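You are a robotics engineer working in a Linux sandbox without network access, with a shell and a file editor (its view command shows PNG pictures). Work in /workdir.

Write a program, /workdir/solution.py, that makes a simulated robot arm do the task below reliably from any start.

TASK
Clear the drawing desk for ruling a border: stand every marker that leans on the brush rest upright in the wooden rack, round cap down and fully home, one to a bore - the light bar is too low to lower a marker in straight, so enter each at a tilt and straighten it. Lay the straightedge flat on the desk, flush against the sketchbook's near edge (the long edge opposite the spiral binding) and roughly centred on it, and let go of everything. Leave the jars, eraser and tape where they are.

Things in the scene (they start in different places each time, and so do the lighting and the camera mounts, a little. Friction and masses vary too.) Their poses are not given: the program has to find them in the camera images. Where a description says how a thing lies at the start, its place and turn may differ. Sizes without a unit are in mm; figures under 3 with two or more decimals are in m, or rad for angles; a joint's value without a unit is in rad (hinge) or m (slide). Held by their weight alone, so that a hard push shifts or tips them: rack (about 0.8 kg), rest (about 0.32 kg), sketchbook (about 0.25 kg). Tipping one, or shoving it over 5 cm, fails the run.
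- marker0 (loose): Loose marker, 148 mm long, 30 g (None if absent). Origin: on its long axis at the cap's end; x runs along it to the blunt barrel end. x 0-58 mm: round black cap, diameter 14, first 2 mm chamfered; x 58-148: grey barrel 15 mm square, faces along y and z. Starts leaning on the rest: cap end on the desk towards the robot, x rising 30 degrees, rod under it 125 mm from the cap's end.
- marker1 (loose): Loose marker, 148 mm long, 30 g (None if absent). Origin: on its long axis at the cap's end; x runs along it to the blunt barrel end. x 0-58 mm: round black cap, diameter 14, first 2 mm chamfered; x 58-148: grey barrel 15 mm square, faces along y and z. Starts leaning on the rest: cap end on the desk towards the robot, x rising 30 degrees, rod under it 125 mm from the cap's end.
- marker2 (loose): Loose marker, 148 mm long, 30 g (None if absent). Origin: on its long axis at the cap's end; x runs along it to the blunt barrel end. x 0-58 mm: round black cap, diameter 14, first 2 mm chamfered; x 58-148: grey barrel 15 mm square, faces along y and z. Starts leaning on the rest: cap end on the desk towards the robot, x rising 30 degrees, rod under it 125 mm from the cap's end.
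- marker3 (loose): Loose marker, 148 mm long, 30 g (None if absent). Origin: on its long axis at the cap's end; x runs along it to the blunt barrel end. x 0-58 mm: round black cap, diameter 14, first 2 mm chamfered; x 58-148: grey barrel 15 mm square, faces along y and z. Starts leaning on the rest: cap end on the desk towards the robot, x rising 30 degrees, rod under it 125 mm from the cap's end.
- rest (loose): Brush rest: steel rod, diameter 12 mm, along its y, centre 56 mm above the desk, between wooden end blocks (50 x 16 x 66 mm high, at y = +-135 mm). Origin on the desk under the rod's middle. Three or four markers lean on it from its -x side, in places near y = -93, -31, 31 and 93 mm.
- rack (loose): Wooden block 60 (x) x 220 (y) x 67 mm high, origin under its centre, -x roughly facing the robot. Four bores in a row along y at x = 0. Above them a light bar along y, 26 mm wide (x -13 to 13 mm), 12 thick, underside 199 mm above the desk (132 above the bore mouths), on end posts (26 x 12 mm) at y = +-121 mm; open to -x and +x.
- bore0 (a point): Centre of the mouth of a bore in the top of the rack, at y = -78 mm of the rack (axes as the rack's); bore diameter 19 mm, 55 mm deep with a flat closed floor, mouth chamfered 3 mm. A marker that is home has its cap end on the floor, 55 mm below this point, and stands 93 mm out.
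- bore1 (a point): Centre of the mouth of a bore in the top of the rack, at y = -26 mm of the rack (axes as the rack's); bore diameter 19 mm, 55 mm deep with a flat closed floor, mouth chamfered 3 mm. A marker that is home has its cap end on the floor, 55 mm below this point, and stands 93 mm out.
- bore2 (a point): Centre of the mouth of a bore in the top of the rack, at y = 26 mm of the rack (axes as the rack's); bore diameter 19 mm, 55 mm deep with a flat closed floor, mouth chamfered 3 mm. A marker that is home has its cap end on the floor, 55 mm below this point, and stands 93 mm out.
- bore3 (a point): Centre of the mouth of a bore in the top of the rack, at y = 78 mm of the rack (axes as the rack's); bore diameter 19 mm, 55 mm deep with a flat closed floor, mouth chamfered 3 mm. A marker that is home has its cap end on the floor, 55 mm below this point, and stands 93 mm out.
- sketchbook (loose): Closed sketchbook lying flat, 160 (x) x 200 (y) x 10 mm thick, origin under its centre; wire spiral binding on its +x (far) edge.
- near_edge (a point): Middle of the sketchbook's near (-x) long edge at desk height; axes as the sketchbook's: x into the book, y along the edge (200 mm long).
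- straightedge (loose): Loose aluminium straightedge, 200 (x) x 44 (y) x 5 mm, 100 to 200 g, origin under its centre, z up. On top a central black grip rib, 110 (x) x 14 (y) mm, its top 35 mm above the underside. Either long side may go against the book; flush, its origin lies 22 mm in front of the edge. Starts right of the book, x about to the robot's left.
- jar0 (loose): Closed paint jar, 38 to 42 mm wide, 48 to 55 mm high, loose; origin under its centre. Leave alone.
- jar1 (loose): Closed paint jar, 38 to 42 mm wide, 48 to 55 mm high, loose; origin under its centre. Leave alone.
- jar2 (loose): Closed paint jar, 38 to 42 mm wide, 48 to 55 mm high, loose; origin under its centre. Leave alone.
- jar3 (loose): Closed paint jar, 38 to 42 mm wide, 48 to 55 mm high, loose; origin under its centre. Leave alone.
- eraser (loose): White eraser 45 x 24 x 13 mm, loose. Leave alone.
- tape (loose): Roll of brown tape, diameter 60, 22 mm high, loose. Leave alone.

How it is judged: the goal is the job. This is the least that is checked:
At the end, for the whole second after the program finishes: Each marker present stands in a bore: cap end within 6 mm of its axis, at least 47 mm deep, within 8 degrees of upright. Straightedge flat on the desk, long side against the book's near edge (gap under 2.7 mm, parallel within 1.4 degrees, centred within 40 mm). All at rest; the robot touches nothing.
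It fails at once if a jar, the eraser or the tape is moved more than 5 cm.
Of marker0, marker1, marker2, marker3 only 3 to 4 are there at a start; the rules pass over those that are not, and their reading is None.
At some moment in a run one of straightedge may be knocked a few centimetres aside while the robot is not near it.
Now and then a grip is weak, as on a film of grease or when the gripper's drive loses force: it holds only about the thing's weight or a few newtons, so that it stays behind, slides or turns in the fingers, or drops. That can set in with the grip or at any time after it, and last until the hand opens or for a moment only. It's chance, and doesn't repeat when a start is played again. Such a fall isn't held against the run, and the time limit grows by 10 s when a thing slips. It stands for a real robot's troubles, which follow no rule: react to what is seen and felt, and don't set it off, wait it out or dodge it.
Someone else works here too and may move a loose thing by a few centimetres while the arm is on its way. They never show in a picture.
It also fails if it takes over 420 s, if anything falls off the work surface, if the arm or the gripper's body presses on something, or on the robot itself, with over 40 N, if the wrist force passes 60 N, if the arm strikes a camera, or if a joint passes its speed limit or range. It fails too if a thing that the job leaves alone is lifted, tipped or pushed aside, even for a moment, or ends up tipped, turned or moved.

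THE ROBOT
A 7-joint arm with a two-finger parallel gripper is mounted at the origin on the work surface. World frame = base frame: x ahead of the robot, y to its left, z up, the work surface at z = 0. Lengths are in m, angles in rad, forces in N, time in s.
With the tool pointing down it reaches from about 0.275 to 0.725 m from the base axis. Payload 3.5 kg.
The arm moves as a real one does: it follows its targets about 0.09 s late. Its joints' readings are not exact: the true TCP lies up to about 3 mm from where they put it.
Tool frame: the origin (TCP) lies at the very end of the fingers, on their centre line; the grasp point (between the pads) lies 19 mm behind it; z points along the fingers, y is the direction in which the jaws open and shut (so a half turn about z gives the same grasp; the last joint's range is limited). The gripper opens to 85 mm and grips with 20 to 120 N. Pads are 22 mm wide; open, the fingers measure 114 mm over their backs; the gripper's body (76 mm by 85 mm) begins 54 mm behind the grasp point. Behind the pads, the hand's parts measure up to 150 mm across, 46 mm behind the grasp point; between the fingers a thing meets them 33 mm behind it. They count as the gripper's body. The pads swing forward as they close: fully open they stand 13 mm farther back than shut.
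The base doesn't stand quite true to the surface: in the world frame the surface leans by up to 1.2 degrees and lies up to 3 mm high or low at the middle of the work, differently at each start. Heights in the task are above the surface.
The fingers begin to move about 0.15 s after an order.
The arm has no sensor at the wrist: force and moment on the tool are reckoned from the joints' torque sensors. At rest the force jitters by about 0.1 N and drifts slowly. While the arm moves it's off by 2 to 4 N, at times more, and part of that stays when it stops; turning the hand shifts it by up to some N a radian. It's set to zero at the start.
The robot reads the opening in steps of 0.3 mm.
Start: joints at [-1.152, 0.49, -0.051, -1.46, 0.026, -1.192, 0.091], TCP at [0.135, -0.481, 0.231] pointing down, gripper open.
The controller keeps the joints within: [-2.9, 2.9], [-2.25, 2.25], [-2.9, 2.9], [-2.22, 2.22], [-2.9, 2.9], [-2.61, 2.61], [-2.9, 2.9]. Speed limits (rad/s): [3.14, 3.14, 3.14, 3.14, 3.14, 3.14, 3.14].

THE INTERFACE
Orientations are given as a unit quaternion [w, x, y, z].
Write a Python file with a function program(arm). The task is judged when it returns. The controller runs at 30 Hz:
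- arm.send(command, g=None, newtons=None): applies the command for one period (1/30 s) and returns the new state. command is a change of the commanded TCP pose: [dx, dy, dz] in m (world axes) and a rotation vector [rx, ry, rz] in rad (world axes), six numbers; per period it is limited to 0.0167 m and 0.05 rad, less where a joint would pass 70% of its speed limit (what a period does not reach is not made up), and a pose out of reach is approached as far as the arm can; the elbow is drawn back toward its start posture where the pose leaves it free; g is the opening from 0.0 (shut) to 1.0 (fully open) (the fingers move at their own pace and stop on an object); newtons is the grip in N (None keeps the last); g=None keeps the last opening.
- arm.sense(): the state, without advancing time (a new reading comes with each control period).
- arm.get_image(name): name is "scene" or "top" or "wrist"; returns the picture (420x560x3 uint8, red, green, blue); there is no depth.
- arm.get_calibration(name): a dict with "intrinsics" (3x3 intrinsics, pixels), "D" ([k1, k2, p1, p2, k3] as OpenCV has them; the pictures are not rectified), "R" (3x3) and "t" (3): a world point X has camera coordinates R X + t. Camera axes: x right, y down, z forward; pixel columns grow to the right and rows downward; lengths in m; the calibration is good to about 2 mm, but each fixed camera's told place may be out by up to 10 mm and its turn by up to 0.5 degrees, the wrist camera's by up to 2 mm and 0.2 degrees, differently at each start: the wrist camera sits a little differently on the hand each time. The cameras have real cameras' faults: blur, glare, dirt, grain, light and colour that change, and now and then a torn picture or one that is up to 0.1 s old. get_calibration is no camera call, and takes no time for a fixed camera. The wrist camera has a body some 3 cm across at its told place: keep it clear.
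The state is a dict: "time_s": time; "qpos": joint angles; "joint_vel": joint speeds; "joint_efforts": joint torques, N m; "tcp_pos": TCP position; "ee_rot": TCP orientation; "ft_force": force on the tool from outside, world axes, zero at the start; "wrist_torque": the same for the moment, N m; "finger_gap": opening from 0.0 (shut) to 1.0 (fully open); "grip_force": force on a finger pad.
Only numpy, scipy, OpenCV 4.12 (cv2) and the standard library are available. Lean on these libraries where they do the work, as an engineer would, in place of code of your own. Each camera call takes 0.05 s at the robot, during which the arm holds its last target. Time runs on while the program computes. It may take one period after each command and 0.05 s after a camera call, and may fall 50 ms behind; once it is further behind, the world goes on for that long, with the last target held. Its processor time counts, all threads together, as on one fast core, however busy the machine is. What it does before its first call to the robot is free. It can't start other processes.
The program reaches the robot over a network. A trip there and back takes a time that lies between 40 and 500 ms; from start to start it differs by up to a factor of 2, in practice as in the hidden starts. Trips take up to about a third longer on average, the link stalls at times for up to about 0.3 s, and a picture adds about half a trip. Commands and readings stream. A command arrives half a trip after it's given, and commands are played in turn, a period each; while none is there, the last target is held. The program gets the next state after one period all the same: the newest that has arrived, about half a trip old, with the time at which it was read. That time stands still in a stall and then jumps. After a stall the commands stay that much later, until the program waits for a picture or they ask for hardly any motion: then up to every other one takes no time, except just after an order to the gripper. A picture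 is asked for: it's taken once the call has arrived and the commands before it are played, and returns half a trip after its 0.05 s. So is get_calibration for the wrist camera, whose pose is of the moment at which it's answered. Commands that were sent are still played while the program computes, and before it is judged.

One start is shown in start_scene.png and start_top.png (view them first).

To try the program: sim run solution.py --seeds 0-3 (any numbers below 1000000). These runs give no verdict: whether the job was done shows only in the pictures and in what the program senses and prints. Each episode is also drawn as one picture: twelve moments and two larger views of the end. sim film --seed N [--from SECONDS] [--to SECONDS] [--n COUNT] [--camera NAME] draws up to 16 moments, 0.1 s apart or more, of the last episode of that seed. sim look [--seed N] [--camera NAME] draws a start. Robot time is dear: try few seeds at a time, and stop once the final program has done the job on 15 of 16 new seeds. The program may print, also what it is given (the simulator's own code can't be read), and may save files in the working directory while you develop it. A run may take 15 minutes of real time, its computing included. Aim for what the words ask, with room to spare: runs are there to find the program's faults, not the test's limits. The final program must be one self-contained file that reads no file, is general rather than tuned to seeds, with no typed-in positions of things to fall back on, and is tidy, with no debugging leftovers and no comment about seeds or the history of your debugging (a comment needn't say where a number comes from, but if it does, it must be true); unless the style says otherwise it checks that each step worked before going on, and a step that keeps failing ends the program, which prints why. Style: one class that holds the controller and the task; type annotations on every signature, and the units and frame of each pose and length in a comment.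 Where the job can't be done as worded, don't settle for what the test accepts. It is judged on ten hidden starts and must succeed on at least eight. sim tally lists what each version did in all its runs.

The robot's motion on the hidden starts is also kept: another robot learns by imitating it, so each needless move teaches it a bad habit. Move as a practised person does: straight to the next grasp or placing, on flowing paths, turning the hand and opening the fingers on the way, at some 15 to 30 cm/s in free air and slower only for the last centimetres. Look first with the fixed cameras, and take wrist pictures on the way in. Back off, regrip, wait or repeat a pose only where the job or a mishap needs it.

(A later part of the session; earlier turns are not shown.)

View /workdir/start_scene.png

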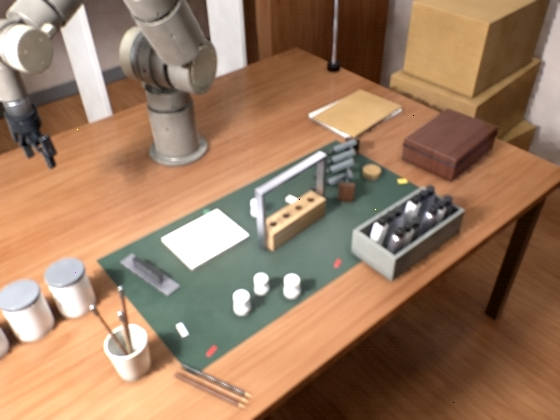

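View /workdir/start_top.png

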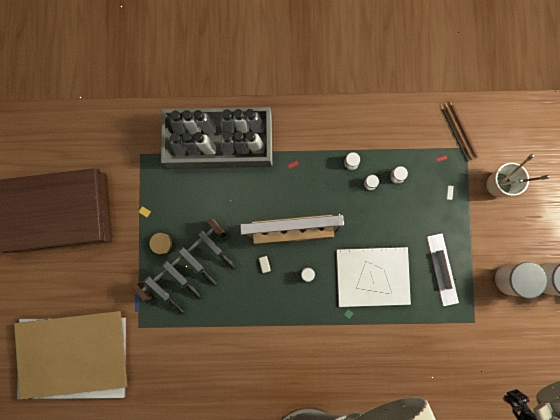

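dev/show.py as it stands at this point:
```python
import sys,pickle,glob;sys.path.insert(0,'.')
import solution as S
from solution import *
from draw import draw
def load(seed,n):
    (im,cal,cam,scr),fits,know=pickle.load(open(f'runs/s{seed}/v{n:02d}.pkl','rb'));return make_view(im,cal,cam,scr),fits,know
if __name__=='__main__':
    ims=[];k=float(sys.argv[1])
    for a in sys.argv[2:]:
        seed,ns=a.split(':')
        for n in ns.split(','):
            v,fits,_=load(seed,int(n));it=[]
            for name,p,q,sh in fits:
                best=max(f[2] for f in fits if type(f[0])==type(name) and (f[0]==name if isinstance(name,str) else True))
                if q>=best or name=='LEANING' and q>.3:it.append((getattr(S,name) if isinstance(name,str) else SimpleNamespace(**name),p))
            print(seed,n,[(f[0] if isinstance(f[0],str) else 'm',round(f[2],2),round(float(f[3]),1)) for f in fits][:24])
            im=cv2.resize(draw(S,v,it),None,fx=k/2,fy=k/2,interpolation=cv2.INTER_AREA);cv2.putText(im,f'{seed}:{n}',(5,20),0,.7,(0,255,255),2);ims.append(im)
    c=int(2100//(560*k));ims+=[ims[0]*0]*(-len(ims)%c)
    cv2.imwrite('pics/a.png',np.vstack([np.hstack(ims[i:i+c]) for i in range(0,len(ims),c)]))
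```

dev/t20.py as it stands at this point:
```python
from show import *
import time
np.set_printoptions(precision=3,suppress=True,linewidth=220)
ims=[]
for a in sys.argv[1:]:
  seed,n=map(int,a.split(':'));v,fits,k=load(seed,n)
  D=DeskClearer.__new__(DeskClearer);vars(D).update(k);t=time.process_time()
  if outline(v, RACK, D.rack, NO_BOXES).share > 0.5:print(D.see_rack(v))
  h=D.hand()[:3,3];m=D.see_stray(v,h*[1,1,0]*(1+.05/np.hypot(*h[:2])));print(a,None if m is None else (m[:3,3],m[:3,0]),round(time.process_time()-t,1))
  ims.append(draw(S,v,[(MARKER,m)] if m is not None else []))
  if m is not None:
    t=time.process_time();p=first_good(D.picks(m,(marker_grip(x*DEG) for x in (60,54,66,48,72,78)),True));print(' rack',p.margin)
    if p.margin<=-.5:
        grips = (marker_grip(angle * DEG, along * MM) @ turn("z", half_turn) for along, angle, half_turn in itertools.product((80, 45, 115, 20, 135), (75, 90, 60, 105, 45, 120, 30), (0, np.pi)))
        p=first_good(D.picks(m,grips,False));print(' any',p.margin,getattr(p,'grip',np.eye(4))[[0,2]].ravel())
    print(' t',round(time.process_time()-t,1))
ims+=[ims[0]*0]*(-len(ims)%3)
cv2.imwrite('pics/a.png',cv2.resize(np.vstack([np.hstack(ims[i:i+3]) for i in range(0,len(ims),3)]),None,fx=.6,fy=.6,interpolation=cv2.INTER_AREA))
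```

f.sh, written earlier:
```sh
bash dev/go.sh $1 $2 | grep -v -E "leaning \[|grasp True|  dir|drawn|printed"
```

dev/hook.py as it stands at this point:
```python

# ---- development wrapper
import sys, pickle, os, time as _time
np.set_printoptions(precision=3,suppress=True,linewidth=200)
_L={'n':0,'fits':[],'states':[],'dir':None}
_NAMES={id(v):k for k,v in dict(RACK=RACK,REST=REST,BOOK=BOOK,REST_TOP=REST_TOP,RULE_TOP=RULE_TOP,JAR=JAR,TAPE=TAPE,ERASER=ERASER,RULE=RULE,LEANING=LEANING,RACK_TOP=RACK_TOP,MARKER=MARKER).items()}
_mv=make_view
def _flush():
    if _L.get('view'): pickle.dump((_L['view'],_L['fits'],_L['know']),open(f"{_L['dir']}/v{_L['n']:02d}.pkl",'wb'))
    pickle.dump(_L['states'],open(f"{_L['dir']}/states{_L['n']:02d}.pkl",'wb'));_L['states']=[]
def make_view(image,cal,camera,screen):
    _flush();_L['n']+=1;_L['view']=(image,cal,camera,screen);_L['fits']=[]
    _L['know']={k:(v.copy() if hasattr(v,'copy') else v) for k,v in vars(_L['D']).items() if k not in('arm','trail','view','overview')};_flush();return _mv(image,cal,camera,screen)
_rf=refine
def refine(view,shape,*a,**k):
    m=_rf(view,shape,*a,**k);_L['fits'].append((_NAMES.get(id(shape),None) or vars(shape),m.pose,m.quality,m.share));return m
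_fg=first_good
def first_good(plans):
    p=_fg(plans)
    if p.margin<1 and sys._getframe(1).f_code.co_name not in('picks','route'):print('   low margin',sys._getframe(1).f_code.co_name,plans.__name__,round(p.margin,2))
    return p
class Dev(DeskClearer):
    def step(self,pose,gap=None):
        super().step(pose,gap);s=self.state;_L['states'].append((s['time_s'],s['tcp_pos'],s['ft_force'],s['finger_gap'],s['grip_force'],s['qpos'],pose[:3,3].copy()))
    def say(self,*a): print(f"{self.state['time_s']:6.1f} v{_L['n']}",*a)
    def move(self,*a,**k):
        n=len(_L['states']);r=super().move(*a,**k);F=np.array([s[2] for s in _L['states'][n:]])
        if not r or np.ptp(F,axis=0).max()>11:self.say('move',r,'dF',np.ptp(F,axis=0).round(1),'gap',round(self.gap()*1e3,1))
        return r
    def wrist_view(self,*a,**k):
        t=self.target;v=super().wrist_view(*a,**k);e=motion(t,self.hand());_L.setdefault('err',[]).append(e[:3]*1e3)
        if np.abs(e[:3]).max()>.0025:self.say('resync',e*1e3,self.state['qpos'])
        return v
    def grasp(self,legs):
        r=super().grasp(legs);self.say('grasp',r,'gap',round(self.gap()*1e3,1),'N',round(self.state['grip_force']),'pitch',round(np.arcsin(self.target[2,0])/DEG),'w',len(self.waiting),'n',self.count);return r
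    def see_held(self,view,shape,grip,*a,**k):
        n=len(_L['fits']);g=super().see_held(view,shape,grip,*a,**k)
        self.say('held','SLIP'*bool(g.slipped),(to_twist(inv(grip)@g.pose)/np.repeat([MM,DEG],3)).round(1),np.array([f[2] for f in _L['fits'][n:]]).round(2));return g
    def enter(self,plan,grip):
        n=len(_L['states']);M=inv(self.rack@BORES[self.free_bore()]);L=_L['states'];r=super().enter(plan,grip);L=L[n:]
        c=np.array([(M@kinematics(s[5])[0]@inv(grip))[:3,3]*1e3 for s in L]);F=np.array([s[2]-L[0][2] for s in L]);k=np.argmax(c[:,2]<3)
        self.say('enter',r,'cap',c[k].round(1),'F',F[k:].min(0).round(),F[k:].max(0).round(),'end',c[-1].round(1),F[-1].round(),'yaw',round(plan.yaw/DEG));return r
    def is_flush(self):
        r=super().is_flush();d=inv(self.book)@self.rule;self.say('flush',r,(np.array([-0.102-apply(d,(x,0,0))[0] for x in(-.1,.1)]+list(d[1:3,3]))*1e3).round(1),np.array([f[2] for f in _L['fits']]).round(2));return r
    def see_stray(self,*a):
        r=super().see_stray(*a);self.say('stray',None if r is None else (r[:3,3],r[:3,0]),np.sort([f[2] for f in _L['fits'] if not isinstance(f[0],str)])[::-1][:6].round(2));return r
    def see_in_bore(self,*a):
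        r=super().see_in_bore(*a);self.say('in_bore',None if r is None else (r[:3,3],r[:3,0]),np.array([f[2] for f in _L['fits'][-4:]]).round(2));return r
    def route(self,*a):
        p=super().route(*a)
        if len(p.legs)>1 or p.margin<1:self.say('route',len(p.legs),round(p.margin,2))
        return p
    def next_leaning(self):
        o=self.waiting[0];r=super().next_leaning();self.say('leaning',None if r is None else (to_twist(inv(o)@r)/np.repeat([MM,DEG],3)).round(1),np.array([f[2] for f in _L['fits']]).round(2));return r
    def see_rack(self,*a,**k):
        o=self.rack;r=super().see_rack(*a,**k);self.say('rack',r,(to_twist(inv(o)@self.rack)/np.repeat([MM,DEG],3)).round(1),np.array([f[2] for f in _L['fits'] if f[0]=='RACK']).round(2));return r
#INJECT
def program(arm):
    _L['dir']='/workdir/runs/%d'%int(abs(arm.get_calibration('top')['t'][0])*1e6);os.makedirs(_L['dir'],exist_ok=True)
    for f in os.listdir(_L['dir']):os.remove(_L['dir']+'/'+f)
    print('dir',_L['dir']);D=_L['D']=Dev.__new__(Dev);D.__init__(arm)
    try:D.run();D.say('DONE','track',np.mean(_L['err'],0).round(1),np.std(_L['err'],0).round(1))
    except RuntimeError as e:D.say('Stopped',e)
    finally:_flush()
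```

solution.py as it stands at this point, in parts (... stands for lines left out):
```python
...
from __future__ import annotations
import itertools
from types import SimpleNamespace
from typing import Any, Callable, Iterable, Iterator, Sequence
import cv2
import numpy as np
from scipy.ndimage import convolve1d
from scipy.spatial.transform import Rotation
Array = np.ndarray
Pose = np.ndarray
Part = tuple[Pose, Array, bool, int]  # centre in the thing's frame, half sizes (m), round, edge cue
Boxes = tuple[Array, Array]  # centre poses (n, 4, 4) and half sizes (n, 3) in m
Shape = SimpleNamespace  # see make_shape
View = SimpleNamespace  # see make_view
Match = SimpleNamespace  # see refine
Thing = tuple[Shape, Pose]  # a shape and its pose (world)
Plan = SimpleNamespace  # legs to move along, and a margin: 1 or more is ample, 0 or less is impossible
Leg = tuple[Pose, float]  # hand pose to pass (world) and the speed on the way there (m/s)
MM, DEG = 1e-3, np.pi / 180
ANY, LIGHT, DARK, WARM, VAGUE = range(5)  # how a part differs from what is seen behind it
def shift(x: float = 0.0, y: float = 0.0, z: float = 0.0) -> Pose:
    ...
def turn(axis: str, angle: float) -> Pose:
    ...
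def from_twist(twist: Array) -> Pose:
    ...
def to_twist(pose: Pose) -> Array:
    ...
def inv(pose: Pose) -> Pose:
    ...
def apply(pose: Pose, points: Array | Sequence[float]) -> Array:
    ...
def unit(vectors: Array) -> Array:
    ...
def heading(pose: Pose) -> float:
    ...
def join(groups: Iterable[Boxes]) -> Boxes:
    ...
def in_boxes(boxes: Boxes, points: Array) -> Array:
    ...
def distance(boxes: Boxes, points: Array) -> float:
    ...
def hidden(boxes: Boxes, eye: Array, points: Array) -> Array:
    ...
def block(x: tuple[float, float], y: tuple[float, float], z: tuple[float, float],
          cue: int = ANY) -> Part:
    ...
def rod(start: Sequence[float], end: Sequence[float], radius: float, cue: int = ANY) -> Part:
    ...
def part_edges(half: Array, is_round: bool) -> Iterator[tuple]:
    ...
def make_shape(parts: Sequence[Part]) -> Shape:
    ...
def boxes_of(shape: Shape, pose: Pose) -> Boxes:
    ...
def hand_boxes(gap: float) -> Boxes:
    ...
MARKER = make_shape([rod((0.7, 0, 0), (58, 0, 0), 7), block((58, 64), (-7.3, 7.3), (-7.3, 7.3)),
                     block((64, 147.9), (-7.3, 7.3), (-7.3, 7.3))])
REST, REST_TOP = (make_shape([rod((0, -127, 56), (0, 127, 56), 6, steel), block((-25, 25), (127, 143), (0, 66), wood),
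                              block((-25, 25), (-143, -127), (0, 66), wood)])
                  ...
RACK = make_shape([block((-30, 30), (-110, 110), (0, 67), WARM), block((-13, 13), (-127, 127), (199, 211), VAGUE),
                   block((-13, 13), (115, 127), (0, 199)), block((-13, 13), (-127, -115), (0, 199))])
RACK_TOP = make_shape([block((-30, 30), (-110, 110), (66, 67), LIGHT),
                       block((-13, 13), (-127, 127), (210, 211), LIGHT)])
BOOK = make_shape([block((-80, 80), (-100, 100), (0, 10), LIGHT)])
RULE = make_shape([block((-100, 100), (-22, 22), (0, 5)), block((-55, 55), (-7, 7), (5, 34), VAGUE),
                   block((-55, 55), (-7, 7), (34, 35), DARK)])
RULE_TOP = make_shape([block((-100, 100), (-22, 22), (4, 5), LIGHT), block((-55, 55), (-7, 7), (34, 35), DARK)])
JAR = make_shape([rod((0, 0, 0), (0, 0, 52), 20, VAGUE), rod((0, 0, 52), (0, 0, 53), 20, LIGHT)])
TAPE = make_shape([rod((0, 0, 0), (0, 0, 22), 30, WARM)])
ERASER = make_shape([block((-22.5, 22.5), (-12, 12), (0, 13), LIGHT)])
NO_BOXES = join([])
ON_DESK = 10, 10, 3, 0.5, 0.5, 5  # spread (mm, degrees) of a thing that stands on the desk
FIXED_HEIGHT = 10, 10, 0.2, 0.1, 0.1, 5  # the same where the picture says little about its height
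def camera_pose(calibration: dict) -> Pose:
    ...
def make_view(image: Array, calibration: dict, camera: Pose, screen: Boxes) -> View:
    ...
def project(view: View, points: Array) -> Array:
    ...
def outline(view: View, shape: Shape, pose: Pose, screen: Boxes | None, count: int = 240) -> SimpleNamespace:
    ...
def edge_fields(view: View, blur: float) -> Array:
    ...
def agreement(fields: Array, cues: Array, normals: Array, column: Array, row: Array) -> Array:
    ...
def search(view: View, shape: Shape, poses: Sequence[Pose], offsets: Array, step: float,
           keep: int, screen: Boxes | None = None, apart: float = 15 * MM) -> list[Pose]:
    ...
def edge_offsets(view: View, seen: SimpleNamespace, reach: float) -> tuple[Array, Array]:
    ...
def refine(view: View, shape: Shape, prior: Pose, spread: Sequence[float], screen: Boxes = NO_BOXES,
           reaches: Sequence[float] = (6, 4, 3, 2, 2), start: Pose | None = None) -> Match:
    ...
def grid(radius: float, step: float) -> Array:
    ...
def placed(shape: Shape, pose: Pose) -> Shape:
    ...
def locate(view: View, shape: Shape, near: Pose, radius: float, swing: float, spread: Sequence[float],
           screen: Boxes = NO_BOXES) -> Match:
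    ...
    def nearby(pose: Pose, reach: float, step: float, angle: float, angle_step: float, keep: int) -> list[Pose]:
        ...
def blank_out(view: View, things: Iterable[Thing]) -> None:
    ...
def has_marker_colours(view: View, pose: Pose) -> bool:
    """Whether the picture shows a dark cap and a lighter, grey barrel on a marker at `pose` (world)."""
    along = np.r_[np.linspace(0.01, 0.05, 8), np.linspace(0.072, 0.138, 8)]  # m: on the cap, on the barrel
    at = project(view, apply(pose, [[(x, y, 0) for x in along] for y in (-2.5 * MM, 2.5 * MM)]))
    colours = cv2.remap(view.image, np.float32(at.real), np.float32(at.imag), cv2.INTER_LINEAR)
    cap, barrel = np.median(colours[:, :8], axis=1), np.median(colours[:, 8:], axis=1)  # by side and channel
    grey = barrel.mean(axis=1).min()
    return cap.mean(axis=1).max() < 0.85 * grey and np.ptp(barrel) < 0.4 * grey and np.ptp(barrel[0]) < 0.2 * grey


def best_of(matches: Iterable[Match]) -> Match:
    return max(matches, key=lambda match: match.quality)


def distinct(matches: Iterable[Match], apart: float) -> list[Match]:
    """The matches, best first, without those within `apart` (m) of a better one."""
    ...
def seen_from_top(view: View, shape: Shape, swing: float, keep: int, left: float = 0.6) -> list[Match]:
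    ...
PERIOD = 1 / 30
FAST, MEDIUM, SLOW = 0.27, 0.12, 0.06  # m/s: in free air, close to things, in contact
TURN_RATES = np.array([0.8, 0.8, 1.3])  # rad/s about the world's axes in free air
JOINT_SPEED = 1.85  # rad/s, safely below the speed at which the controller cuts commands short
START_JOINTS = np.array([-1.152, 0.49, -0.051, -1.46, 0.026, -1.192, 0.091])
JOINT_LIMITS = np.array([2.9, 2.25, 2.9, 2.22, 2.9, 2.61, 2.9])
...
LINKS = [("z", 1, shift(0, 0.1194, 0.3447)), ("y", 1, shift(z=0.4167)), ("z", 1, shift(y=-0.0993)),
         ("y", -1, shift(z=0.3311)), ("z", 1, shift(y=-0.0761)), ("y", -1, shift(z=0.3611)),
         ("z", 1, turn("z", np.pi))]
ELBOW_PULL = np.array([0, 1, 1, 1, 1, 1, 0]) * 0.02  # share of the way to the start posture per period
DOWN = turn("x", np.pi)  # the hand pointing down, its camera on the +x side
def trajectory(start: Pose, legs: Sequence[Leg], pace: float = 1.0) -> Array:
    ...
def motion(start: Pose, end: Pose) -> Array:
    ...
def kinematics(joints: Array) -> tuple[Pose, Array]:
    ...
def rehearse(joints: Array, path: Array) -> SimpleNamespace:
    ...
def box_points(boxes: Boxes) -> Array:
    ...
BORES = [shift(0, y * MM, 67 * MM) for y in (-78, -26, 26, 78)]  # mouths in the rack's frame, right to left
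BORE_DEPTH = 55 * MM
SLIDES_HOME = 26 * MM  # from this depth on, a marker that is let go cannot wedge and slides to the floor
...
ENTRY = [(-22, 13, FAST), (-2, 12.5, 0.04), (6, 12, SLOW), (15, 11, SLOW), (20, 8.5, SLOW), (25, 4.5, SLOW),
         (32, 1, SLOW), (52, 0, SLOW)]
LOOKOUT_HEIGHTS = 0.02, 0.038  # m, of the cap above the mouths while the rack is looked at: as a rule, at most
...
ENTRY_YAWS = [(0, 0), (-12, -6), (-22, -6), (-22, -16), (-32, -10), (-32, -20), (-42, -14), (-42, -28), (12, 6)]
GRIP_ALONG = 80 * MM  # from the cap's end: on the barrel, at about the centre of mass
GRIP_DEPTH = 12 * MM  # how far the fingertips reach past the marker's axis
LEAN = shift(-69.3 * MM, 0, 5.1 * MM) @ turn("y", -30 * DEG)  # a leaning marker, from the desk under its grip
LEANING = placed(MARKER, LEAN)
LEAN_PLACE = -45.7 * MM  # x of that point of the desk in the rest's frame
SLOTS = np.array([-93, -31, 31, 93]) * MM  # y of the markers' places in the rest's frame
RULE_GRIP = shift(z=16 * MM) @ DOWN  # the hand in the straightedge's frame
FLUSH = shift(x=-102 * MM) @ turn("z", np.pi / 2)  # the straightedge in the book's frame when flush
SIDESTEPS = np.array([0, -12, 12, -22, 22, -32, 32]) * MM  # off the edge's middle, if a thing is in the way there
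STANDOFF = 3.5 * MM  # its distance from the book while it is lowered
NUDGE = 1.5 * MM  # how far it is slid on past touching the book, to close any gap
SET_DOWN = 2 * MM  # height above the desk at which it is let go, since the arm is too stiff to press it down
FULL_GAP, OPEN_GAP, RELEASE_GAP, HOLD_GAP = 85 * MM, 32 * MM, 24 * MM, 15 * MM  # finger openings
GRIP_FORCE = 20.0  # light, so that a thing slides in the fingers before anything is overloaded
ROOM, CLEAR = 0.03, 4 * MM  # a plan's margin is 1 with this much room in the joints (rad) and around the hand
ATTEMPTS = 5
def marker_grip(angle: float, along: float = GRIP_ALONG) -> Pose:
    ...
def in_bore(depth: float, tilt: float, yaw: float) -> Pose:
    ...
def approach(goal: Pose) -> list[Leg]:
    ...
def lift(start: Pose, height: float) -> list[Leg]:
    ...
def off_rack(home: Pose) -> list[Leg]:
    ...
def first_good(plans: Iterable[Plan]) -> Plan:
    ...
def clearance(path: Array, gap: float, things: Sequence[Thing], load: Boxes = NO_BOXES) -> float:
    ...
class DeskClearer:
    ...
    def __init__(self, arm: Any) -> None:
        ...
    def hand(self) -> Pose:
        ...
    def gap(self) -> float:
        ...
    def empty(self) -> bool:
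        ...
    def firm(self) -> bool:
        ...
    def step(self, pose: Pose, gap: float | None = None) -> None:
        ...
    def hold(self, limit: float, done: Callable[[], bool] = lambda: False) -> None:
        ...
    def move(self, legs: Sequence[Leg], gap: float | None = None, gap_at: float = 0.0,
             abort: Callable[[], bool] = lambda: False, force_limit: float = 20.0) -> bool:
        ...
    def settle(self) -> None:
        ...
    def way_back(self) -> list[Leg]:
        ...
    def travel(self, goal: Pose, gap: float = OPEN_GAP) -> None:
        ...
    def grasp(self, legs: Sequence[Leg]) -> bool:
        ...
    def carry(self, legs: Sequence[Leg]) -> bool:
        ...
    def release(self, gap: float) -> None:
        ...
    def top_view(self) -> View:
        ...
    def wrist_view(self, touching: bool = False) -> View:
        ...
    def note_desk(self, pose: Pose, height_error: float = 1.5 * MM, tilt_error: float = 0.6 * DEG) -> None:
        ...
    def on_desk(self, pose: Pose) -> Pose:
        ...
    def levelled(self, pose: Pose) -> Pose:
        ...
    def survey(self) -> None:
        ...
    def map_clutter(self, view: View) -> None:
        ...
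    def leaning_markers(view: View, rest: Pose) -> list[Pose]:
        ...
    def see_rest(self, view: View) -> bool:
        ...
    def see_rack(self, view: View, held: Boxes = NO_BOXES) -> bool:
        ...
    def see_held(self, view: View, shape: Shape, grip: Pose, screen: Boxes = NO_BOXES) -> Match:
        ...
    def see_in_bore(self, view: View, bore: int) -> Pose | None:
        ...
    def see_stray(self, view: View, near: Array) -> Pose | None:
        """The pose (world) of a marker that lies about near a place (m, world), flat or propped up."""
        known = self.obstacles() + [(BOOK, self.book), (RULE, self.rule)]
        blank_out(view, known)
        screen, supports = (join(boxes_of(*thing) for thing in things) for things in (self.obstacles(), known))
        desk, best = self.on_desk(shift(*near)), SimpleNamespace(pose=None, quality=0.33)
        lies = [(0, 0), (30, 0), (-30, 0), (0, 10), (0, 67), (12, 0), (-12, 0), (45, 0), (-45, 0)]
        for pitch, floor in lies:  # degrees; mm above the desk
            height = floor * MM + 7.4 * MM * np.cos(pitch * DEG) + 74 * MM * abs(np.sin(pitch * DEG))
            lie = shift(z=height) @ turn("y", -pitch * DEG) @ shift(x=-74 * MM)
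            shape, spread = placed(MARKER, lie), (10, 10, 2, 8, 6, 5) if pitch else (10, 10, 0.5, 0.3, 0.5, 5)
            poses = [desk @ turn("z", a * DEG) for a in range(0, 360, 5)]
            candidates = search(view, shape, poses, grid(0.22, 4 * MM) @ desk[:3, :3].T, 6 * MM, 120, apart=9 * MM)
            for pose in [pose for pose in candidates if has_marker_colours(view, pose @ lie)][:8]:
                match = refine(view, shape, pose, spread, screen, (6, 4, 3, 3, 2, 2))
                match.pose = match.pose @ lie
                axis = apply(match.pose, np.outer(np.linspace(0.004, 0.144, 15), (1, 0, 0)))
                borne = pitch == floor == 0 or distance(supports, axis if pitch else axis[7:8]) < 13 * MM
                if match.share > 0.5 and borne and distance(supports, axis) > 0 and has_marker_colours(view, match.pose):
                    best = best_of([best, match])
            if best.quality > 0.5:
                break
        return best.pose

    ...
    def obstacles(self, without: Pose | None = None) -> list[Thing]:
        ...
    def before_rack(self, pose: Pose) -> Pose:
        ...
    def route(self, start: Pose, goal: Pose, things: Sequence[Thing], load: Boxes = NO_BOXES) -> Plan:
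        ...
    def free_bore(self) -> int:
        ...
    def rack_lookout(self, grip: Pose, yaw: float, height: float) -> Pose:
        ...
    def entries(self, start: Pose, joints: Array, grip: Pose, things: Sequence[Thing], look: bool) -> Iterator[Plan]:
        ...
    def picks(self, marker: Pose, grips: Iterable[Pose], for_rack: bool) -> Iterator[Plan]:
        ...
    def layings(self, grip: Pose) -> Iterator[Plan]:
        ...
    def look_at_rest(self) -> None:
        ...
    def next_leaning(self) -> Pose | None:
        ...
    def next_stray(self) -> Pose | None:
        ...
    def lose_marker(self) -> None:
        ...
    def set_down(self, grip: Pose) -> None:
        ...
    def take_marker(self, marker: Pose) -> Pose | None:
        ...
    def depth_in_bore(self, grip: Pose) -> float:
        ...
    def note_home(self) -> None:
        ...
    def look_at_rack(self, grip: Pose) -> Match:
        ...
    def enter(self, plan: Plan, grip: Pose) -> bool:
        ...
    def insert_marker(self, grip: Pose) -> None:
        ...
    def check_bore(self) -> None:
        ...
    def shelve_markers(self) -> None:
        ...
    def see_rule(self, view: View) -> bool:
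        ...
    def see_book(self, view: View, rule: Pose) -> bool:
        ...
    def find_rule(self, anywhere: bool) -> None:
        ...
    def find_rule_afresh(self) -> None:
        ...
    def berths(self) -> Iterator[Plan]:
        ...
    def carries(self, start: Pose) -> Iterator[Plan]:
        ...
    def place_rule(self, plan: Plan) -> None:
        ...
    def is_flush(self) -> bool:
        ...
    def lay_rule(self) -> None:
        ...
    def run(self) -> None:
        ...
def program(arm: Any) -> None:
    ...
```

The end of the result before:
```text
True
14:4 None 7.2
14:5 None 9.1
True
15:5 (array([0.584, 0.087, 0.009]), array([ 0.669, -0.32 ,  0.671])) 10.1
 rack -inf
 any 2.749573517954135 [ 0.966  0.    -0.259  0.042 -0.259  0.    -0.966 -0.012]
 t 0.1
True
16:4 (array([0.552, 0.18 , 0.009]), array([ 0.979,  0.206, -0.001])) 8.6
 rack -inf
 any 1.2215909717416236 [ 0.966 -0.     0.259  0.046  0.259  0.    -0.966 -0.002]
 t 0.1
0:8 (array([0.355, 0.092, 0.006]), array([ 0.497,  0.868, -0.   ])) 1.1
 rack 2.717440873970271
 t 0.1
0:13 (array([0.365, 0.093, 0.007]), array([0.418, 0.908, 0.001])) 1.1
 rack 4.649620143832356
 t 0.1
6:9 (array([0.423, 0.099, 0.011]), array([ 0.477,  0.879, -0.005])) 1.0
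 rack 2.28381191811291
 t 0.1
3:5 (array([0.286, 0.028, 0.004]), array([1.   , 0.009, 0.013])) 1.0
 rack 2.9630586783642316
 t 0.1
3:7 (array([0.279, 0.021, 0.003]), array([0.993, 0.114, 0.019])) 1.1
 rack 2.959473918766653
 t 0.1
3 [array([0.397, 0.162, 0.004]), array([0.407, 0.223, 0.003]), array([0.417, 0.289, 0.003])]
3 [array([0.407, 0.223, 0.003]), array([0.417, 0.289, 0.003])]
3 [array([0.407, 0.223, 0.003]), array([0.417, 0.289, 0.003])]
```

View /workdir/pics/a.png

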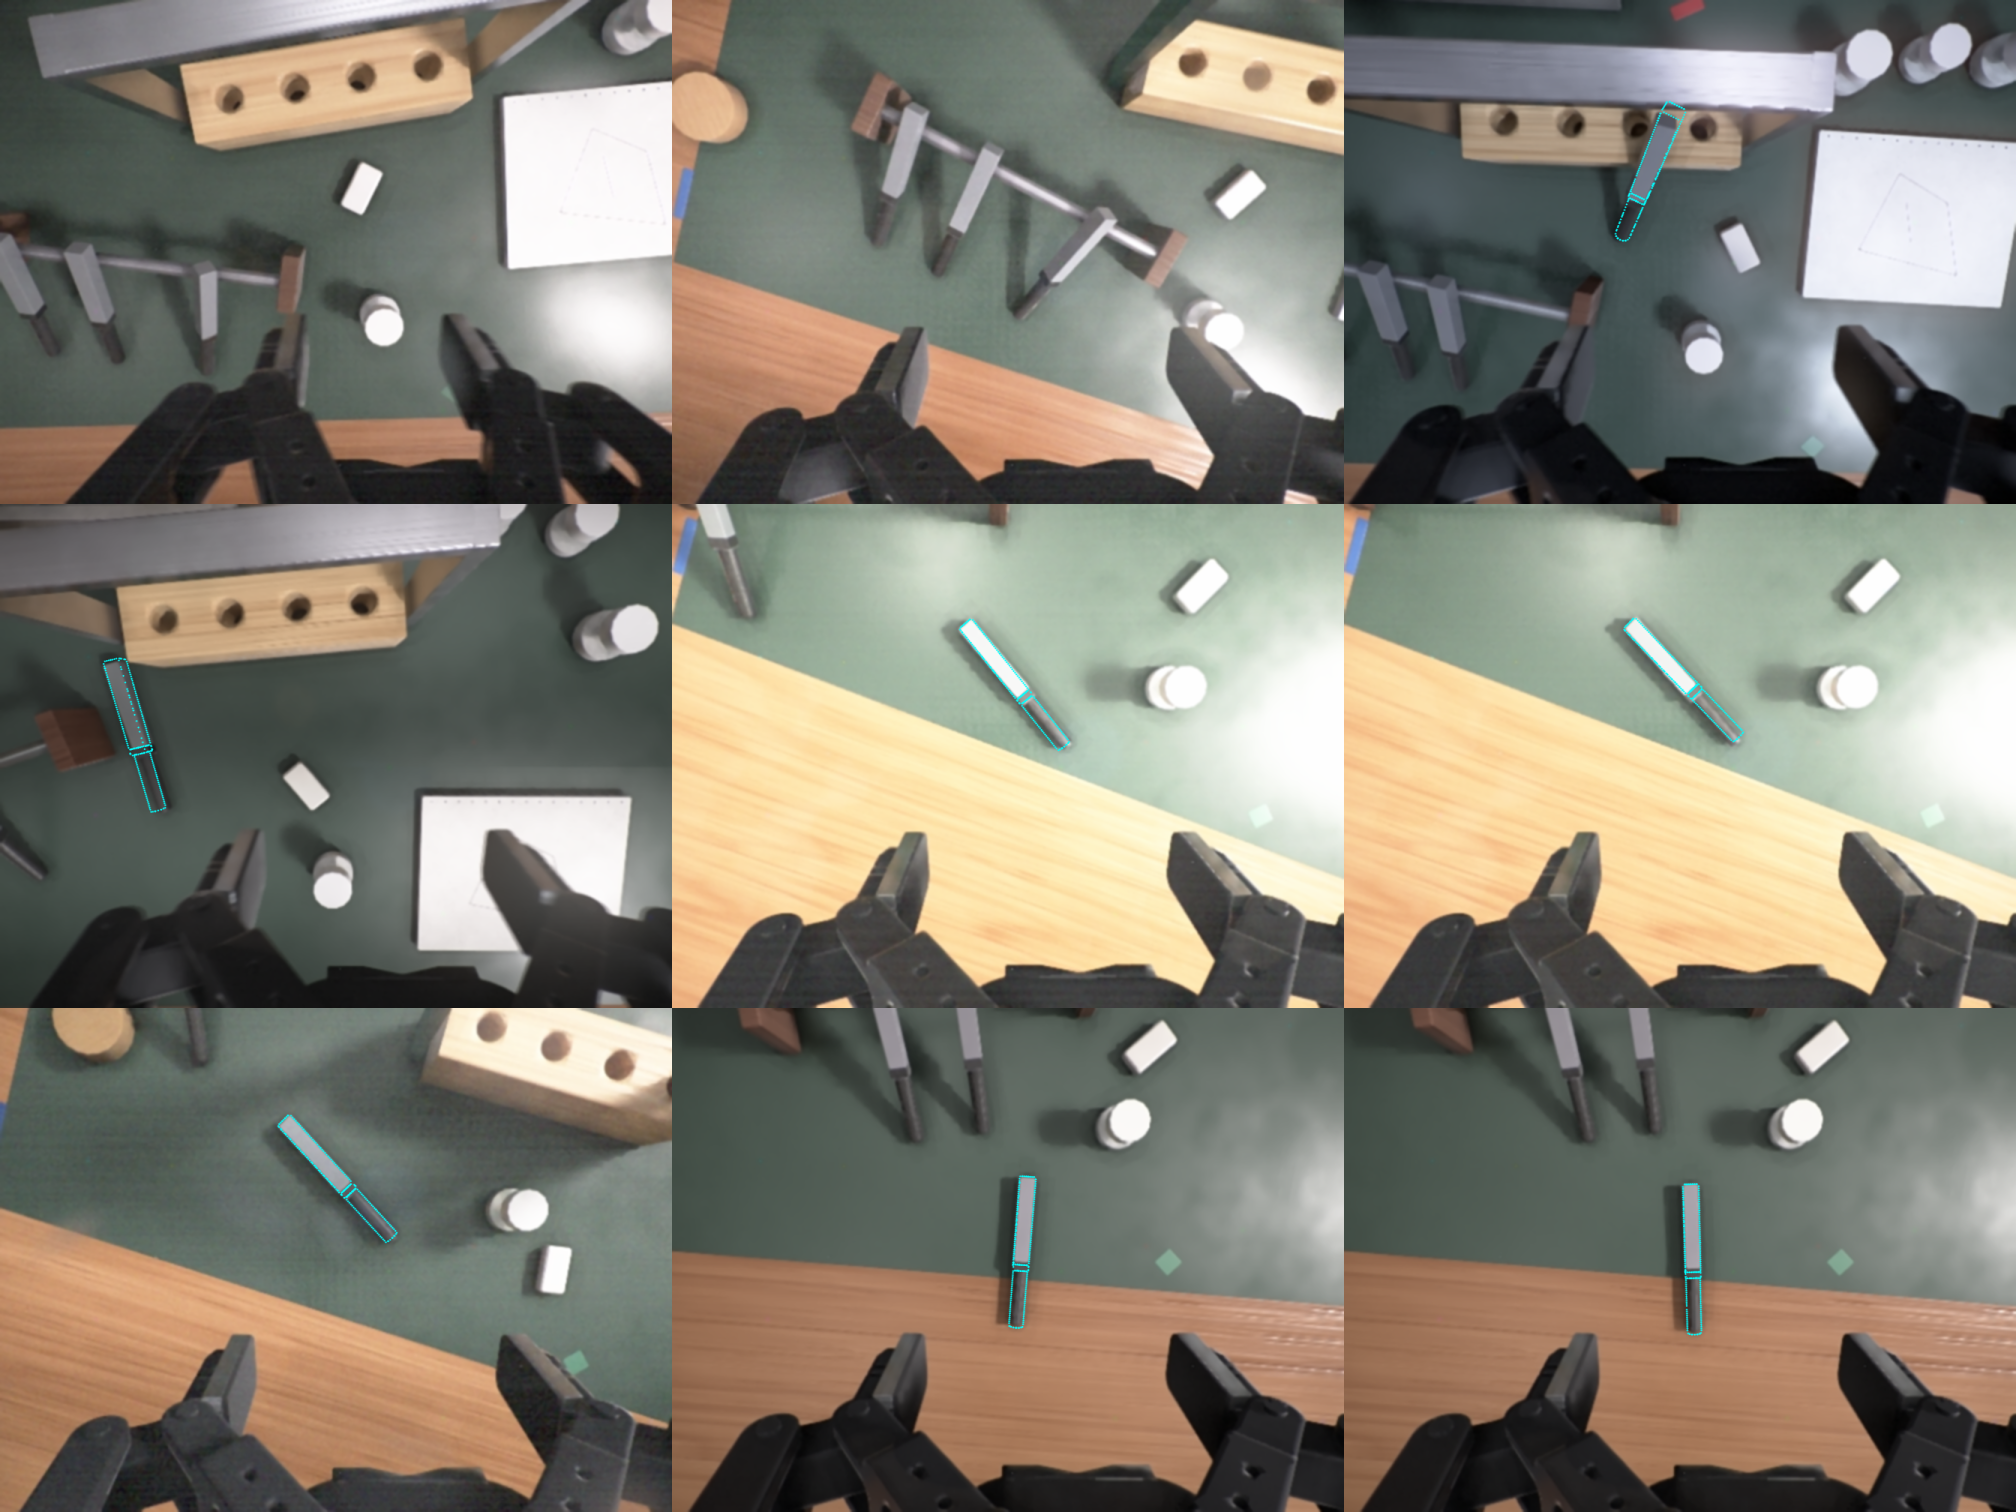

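```bash
cd /workdir && export OMP_NUM_THREADS=1 OPENBLAS_NUM_THREADS=1; cat > dev/t21.py <<'E'
from show import *
np.set_printoptions(precision=3,suppress=True,linewidth=220)
v,fits,k=load(14,5);D=DeskClearer.__new__(DeskClearer);vars(D).update(k)
rf=S.refine
def spy(view,shape,*a,**kw):
    m=rf(view,shape,*a,**kw);p=m.pose@shape.frames[0]@shift(x=-.02935);ax=apply(p,np.outer(np.linspace(.004,.144,15),(1,0,0)))
    if m.quality>.25:print(round(m.quality,2),round(m.share,2),p[:3,3],p[:3,0],round(distance(join(boxes_of(*t) for t in D.obstacles()),ax),4),has_marker_colours(view,p))
    return m
S.refine=spy
h=D.hand()[:3,3];D.see_stray(v,h*[1,1,0]*(1+.05/np.hypot(*h[:2])))
cv2.imwrite('pics/a.png',draw(S,v,D.obstacles()))
E
python3 dev/t21.py
```

View /workdir/pics/a.png

```text
0.25 0.46 [0.49  0.081 0.006] [-0.208 -0.978  0.002] -0.0066 True
0.32 0.5 [0.491 0.083 0.005] [-0.214 -0.95   0.226] -0.0087 True
```

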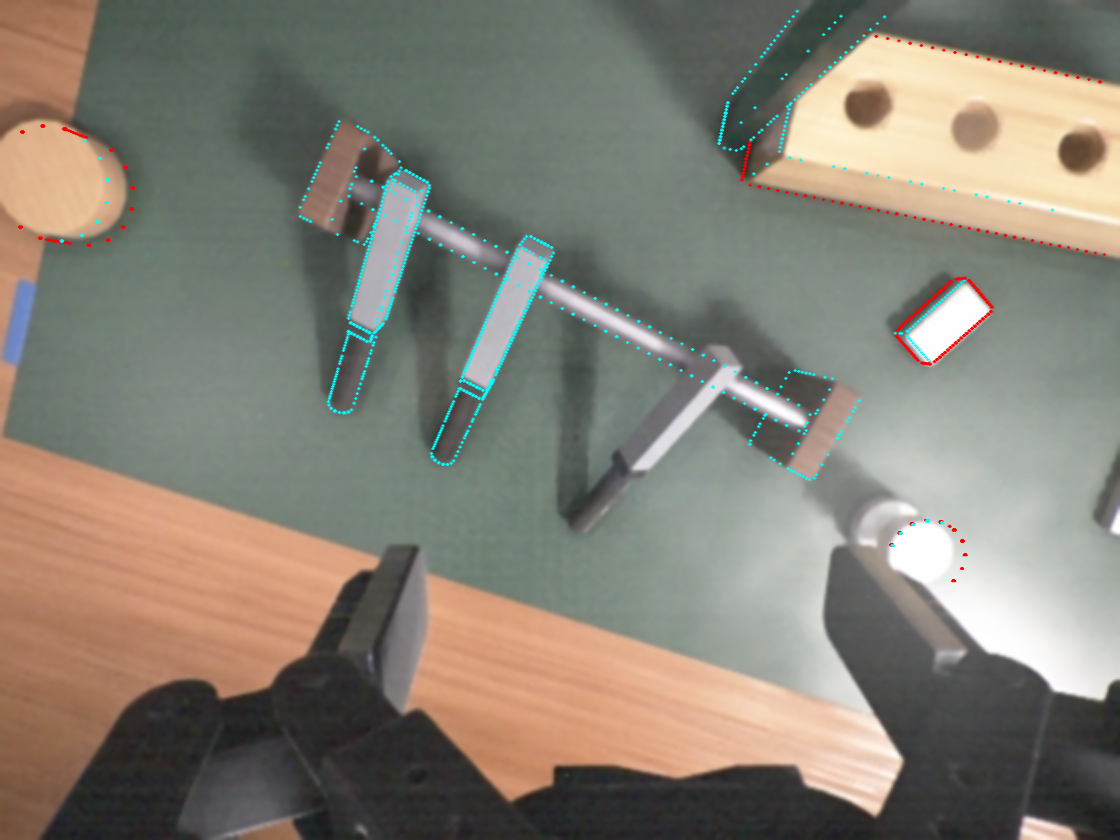

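```bash
cd /workdir && export OMP_NUM_THREADS=1 OPENBLAS_NUM_THREADS=1; cat > dev/e37.py <<'E'
exec(open('dev/ed.py').read())
between("    grey = barrel.mean(axis=1).min()","def best_of",'''    grey = barrel.mean(axis=1)
    return cap.mean(axis=1).max() < 0.85 * grey.min() and np.all(np.ptp(barrel, axis=1) < 0.2 * grey)


''')
between("        lies = [(0, 0), (30","            height = floor",'''        lies = [(0, 0, 0), (30, 0, 0), (30, 45, 0), (-30, 0, 0), (0, 0, 10), (0, 0, 67), (12, 0, 0), (-12, 0, 0),
                (42, 0, 0), (-42, 0, 0)]
        for pitch, roll, floor in lies:  # degrees, degrees, mm above the desk
''')
rep('@ turn("y", -pitch * DEG) @ shift(x=-74 * MM)','@ turn("y", -pitch * DEG) @ turn("x", roll * DEG) @ shift(x=-74 * MM)')
save()
E
python3 dev/e37.py; python3 dev/t20.py 14:4 14:5 15:5 16:4; sed -i "s/np.sort(\[f\[2\] for f in _L\['fits'\] if not isinstance(f\[0\],str)\])\[::-1\]\[:6\].round(2))/'')/" dev/hook.py; bash dev/f.sh 14-16 dev/inj1.py | cut -c1-170 | grep -v "rack True"
```

```text
True
14:4 (array([0.394, 0.134, 0.002]), array([ 0.813, -0.21 ,  0.543])) 2.8
 rack 2.3692761999657885
 t 0.1
14:5 (array([0.393, 0.134, 0.002]), array([ 0.817, -0.202,  0.539])) 9.5
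 rack 2.3692761999657925
 t 0.1
True
15:5 (array([0.582, 0.091, 0.004]), array([ 0.629, -0.326,  0.706])) 10.2
 rack -inf
 any 3.3536380929640717 [ 0.966  0.    -0.259  0.042 -0.259  0.    -0.966 -0.012]
 t 0.1
True
16:4 (array([0.559, 0.175, 0.009]), array([ 0.966,  0.258, -0.001])) 1.2
 rack -inf
 any 1.642637700747731 [ 0.866 -0.     0.5    0.045  0.5    0.    -0.866  0.001]
 t 0.2
seed 14: ran (351.35 s, 248.52 s of it while the program computed)
  peaks (forces smoothed over 0.04 s; joint_speed as a share of its limit): {'wrist_N': 41.54, 'joint_speed': 0.57}; upsets: ['straightedge knocked at 21.6 s']
      10.3 v3 INJECT drop
      11.3 v3 move False dF [6.2 2.9 9.4] gap 0.0
    A marker has slipped out of the fingers.
      13.6 v4 stray (array([0.4  , 0.159, 0.003]), array([ 0.846, -0.053,  0.53 ])) 
      21.2 v5 held  [ 2.1  0.2 -1.   0.   0.3 -0. ] [0.25 0.43 0.38 0.52 0.51 0.54 0.48]
      24.7 v6 held  [ 0.  -0.1 -0.5  0.1 -0.3  0.1] [0.56 0.56]
      24.9 v6 enter True cap [0.2 0.2 1.5] F [-1. -2. -1.] [4. 1. 3.] end [  1.2  -1.2 -42.5] [ 0. -0. -1.] yaw -22
      32.4 v8 resync [ 1.905  2.87   0.588  2.18  -1.671  3.893] [ 0.749  1.02  -0.645 -2.066  0.254  0.582  0.555]
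      32.4 v8 held  [ 0.1  0.1 -0.5 -0.  -0.5 -0.1] [0.55 0.5 ]
      33.6 v8 INJECT drop
      34.5 v8 move False dF [ 8.7  3.1 25.6] gap 13.2
    A marker has not gone into its bore; backing out.
      36.2 v8 move True dF [12.2  3.1 39.2] gap 13.2
      36.2 v8 enter False cap [0.2 0.6 2.6] F [-10.  -1.  -8.] [ 2.  2. 31.] end [-33.9  -0.3  35.8] [ 1.  0. -7.] yaw -12
      36.9 v9 held SLIP [ 39.1  -0.5  -1.    0.  -31.9   0. ] [-0.16 -0.05  0.38  0.16  0.1   0.38]
      36.9 v9 rack False [ 0.  0.  0.  0.  0. -0.] [ 0.33  0.22  0.29  0.39  0.32  0.28 -0.07]
      37.9 v10 held SLIP [ 38.6  -2.1  -0.6   0.  -30.2  -0. ] [-0.01 -0.02  0.16  0.13  0.35  0.39]
      37.9 v10 rack False [ 0.  0.  0.  0.  0. -0.] [ 0.34  0.24  0.35  0.37  0.3   0.32 -0.07]
      38.8 v11 held  [-0.3  0.3 -0.2 -0.  -0.2 -0. ] [-0.01 -0.02  0.12  0.12  0.02  0.32]
      38.8 v11 rack False [ 0.  0.  0.  0.  0. -0.] [ 0.36  0.28  0.34  0.35  0.37  0.32 -0.06]
      39.8 v12 held SLIP [ 21.   -0.    5.7  -0.  -28.7  -0. ] [-0.09 -0.04  0.19  0.16  0.4   0.21]
    Laying a marker down for a new grip.
      39.8 v12 route 1 -0.37
      39.8 v12 route 1 -0.38
      39.8 v12 route 1 -0.37
      39.8 v12 route 1 -0.37
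      39.8 v12 route 1 -0.4
      39.8 v12 route 1 -0.36
      39.8 v12 route 1 -0.36
      39.8 v12 route 1 -0.37
      39.8 v12 route 1 -0.37
      39.8 v12 route 1 -0.37
      39.8 v12 route 1 -0.4
      39.8 v12 route 1 -0.36
      39.8 v12 route 1 -0.36
      39.8 v12 route 1 -0.37
      39.8 v12 route 1 -0.37
      39.8 v12 route 1 -0.37
      39.8 v12 route 1 -0.37
      39.8 v12 route 1 -0.36
       low margin set_down layings 0.14
      44.2 v12 move False dF [2.7 3.2 9.7] gap 0.0
      46.4 v13 stray None 
      57.3 v14 rack False [ 0. -0.  0. -0. -0.  0.] [ 0.07  0.07  0.07  0.07  0.03  0.04 -0.03]
      57.3 v14 stray None 
      68.5 v15 rack False [ 0. -0.  0. -0. -0.  0.] [0.02 0.02 0.05 0.05 0.04 0.04 0.02]
      68.5 v15 stray None 
      78.3 v16 rack False [ 0. -0.  0. -0. -0.  0.] [ 0.02 -0.01  0.05  0.06  0.02  0.02 -0.02]
      78.3 v16 stray (array([ 0.572, -0.041,  0.007]), array([-0.547, -0.674,  0.497])) 
      90.8 v16 move False dF [ 4.   7.2 19.8] gap 31.9
      91.1 v16 grasp False gap 31.9 N 0 pitch 0 w 1 n 3
      95.0 v17 stray None 
     108.2 v18 rack False [ 0. -0.  0. -0. -0.  0.] [ 0.06  0.1   0.1   0.1   0.09  0.06 -0.03]
     108.2 v18 stray None 
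     120.0 v19 rack False [ 0. -0.  0. -0. -0.  0.] [ 0.06  0.03  0.04  0.03  0.06  0.05 -0.02]
     120.0 v19 stray None 
     131.4 v20 rack False [ 0. -0.  0. -0. -0.  0.] [ 0.06  0.05  0.05  0.04  0.05  0.04 -0.06]
     131.4 v20 stray (array([ 0.569, -0.044,  0.005]), array([-0.474, -0.569,  0.672])) 
     144.7 v20 move False dF [ 3.9  6.7 21.4] gap 31.9
     144.9 v20 grasp False gap 31.9 N 0 pitch 6 w 1 n 3
     149.0 v21 stray None 
     161.7 v22 rack False [ 0. -0.  0. -0. -0.  0.] [ 0.09  0.09  0.1   0.09  0.06  0.07 -0.03]
     161.7 v22 stray None 
     173.8 v23 rack False [ 0. -0.  0. -0. -0.  0.] [0.07 0.01 0.07 0.05 0.04 0.03 0.01]
     173.8 v23 stray None 
     185.6 v24 rack False [ 0. -0.  0. -0. -0.  0.] [ 0.05  0.08  0.05  0.05  0.03  0.06 -0.05]
     185.6 v24 stray (array([ 0.57 , -0.044,  0.008]), array([-0.49 , -0.594,  0.637])) 
     197.6 v24 move False dF [ 3.4  8.1 24.2] gap 31.9
     197.8 v24 grasp False gap 31.9 N 0 pitch 4 w 1 n 3
     201.6 v25 stray None 
     213.6 v26 rack False [ 0. -0.  0. -0. -0.  0.] [ 0.09  0.06  0.1   0.13  0.08  0.08 -0.02]
     213.6 v26 stray None 
     225.8 v27 rack False [ 0. -0.  0. -0. -0.  0.] [0.05 0.03 0.03 0.04 0.04 0.06 0.01]
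     225.8 v27 stray None 
     235.8 v28 rack False [ 0. -0.  0. -0. -0.  0.] [ 0.03 -0.05  0.04  0.04  0.04  0.06 -0.04]
     235.8 v28 stray (array([ 0.568, -0.045,  0.003]), array([-0.457, -0.547,  0.702])) 
     248.8 v28 move False dF [ 3.6  6.1 16.2] gap 31.9
     249.0 v28 grasp False gap 31.9 N 0 pitch 3 w 1 n 3
     253.0 v29 stray None 
     263.2 v30 rack False [ 0. -0.  0. -0. -0.  0.] [ 0.08  0.1   0.07  0.05  0.02  0.04 -0.03]
     263.2 v30 stray None 
     276.4 v31 rack False [ 0. -0.  0. -0. -0.  0.] [ 0.03  0.04  0.04  0.04  0.06  0.05 -0.  ]
     276.4 v31 stray None 
     288.0 v32 rack False [ 0. -0.  0. -0. -0.  0.] [ 0.03 -0.06  0.07  0.04  0.05  0.04 -0.06]
     288.0 v32 stray (array([ 0.568, -0.044,  0.006]), array([-0.474, -0.576,  0.666])) 
     300.6 v32 move False dF [ 4.4  7.5 21.6] gap 31.9
     300.9 v32 grasp False gap 31.9 N 0 pitch 6 w 1 n 3
     304.7 v33 stray None 
     315.3 v34 rack False [ 0. -0.  0. -0. -0.  0.] [0.07 0.08 0.06 0.07 0.08 0.06 0.01]
     315.3 v34 stray None 
     325.9 v35 rack False [ 0. -0.  0. -0. -0.  0.] [0.03 0.03 0.03 0.05 0.07 0.06 0.02]
     325.9 v35 stray None 
     336.7 v36 rack False [ 0. -0.  0. -0. -0.  0.] [ 0.01 -0.03 -0.01  0.01  0.03  0.06 -0.04]
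     336.7 v36 stray (array([ 0.568, -0.045,  0.006]), array([-0.472, -0.574,  0.669])) 
     349.5 v36 move False dF [ 4.1  7.6 19.8] gap 31.9
     349.7 v36 grasp False gap 31.9 N 0 pitch 6 w 1 n 3
     349.7 v36 Stopped a marker could not be put home
seed 15: ran (106.08 s, 17.79 s of it while the program computed)
  peaks (forces smoothed over 0.04 s; joint_speed as a share of its limit): {'wrist_N': 9.36, 'joint_speed': 0.61}; upsets: ['straightedge knocked at 31.6 s']
      11.9 v3 INJECT drop
      13.6 v4 held SLIP [  1.6   2.8 -11.4   0.  -29.1   0. ] [0.01 0.06 0.46 0.19 0.34 0.33]
    A marker has slipped out of the fingers.
      16.1 v5 stray (array([ 0.568,  0.088, -0.001]), array([ 0.697, -0.402,  0.594])) 
       low margin take_marker picks -inf
    Laying a marker down for a new grip.
      34.6 v6 stray (array([0.321, 0.088, 0.008]), array([0.905, 0.426, 0.003])) 
      42.5 v7 held  [-1.1  2.3  0.1 -0.1 -0.2 -0.1] [0.15 0.51]
      45.9 v8 held  [-0.   0.1  0.2 -0.1 -0.  -0.1] [0.56 0.57]
      46.2 v8 enter True cap [0.7 1.3 1.6] F [-1. -2. -1.] [ 2. -0.  3.] end [  0.8  -0.3 -42.3] [ 1. -2.  1.] yaw 0
      53.5 v10 held  [ 0.9  0.  -0.3  0.1 -0.   0. ] [0.47 0.55]
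      54.8 v10 INJECT drop
      55.8 v10 move False dF [4.  2.7 7.8] gap 0.3
    A marker has slipped out of the fingers.
      58.0 v11 in_bore (array([ 0.002,  0.001, -0.055]), array([-0.011, -0.047,  0.999])) [0.64 0.66 0.4  0.55]
      58.0 v11 enter True cap [0.2 0.3 2.6] F [-4. -2. -1.] [2. 1. 8.] end [-155.4   -0.4   45.3] [1. 1. 1.] yaw 0
      65.2 v13 held  [-0.1 -0.3  0.1  0.   0.2  0. ] [0.57 0.57]
      68.7 v14 held  [ 0.2 -0.   0.4  0.   0.3  0. ] [0.62 0.62]
      68.9 v14 enter True cap [ 0.2 -0.1 -0.3] F [-1. -2. -1.] [3. 0. 2.] end [  0.4   0.  -43.5] [ 1. -1. -0.] yaw 0
      76.5 v16 held  [-0.1 -0.4  0.   0.  -0.   0.1] [0.54 0.56]
      80.0 v17 held  [-0.  -0.1  0.1  0.1 -0.1  0.1] [0.55 0.55]
      80.2 v17 enter True cap [ 0.2 -0.1  2.4] F [ 0. -1.  1.] [5. 1. 5.] end [  0.7  -0.5 -43.2] [ 2. -1.  3.] yaw 0
      87.7 v19 INJECT drop
      88.3 v19 move True dF [ 2.4  3.9 15. ] gap 23.1
      90.8 v21 flush False [ 55.1   6.1 -35.1  -2.8] [0.94 0.59 0.94 0.95 0.95 0.94 0.01 0.97 0.59 0.82 0.97 0.97 0.89 0.27]
      91.8 v22 flush False [ 55.1   6.4 -35.3  -2. ] [0.94 0.61 0.95 0.95 0.95 0.95 0.94 0.97 0.59 0.83 0.97 0.97 0.89 0.97]
    The straightedge is not flush; taking it again.
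      94.7 v22 move False dF [ 2.9  4.9 12.3] gap 0.0
      96.7 v23 flush False [ 57.8   9.4 -33.5  -3.5] [0.94 0.59 0.96 0.94 0.94 0.94 0.04 0.97 0.5  0.8  0.97 0.97 0.87 0.97]
      97.7 v24 flush False [ 58.2   9.6 -33.6  -1.9] [0.94 0.59 0.94 0.94 0.94 0.93 0.94 0.97 0.49 0.8  0.97 0.97 0.87 0.97]
    The straightedge is not flush; taking it again.
     100.4 v24 move True dF [ 3.4  2.3 11.4] gap 13.2
     101.2 v25 held  [-0.4  1.4  0.1  0.  -0.3 -0. ] [0.85 0.85]
     104.4 v26 flush True [-0.8 -0.6 -0.4  0.2] [0.85 0.58 0.85 0.85 0.85 0.83 0.85 0.98 0.48 0.68 0.98 0.98 0.68 0.98]
     104.4 v26 DONE track [ 0.1  0.1 -0. ] [0.4 0.7 0.5]
seed 16: ran (18.94 s, 3.67 s of it while the program computed)
  peaks (forces smoothed over 0.04 s; joint_speed as a share of its limit): {'wrist_N': 5.5, 'joint_speed': 0.58}; upsets: ['rack was moved 20 mm at 8.8 s']
      11.9 v3 INJECT drop
      13.0 v3 move False dF [4.4 5.  7.3] gap 0.0
    A marker has slipped out of the fingers.
      16.2 v4 stray (array([0.758, 0.228, 0.01 ]), array([-0.967, -0.255, -0.001])) 
       low margin take_marker picks -inf
       low margin take_marker picks -9.29
      17.3 v4 Stopped a marker lies where the hand cannot get at it
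3 run
```

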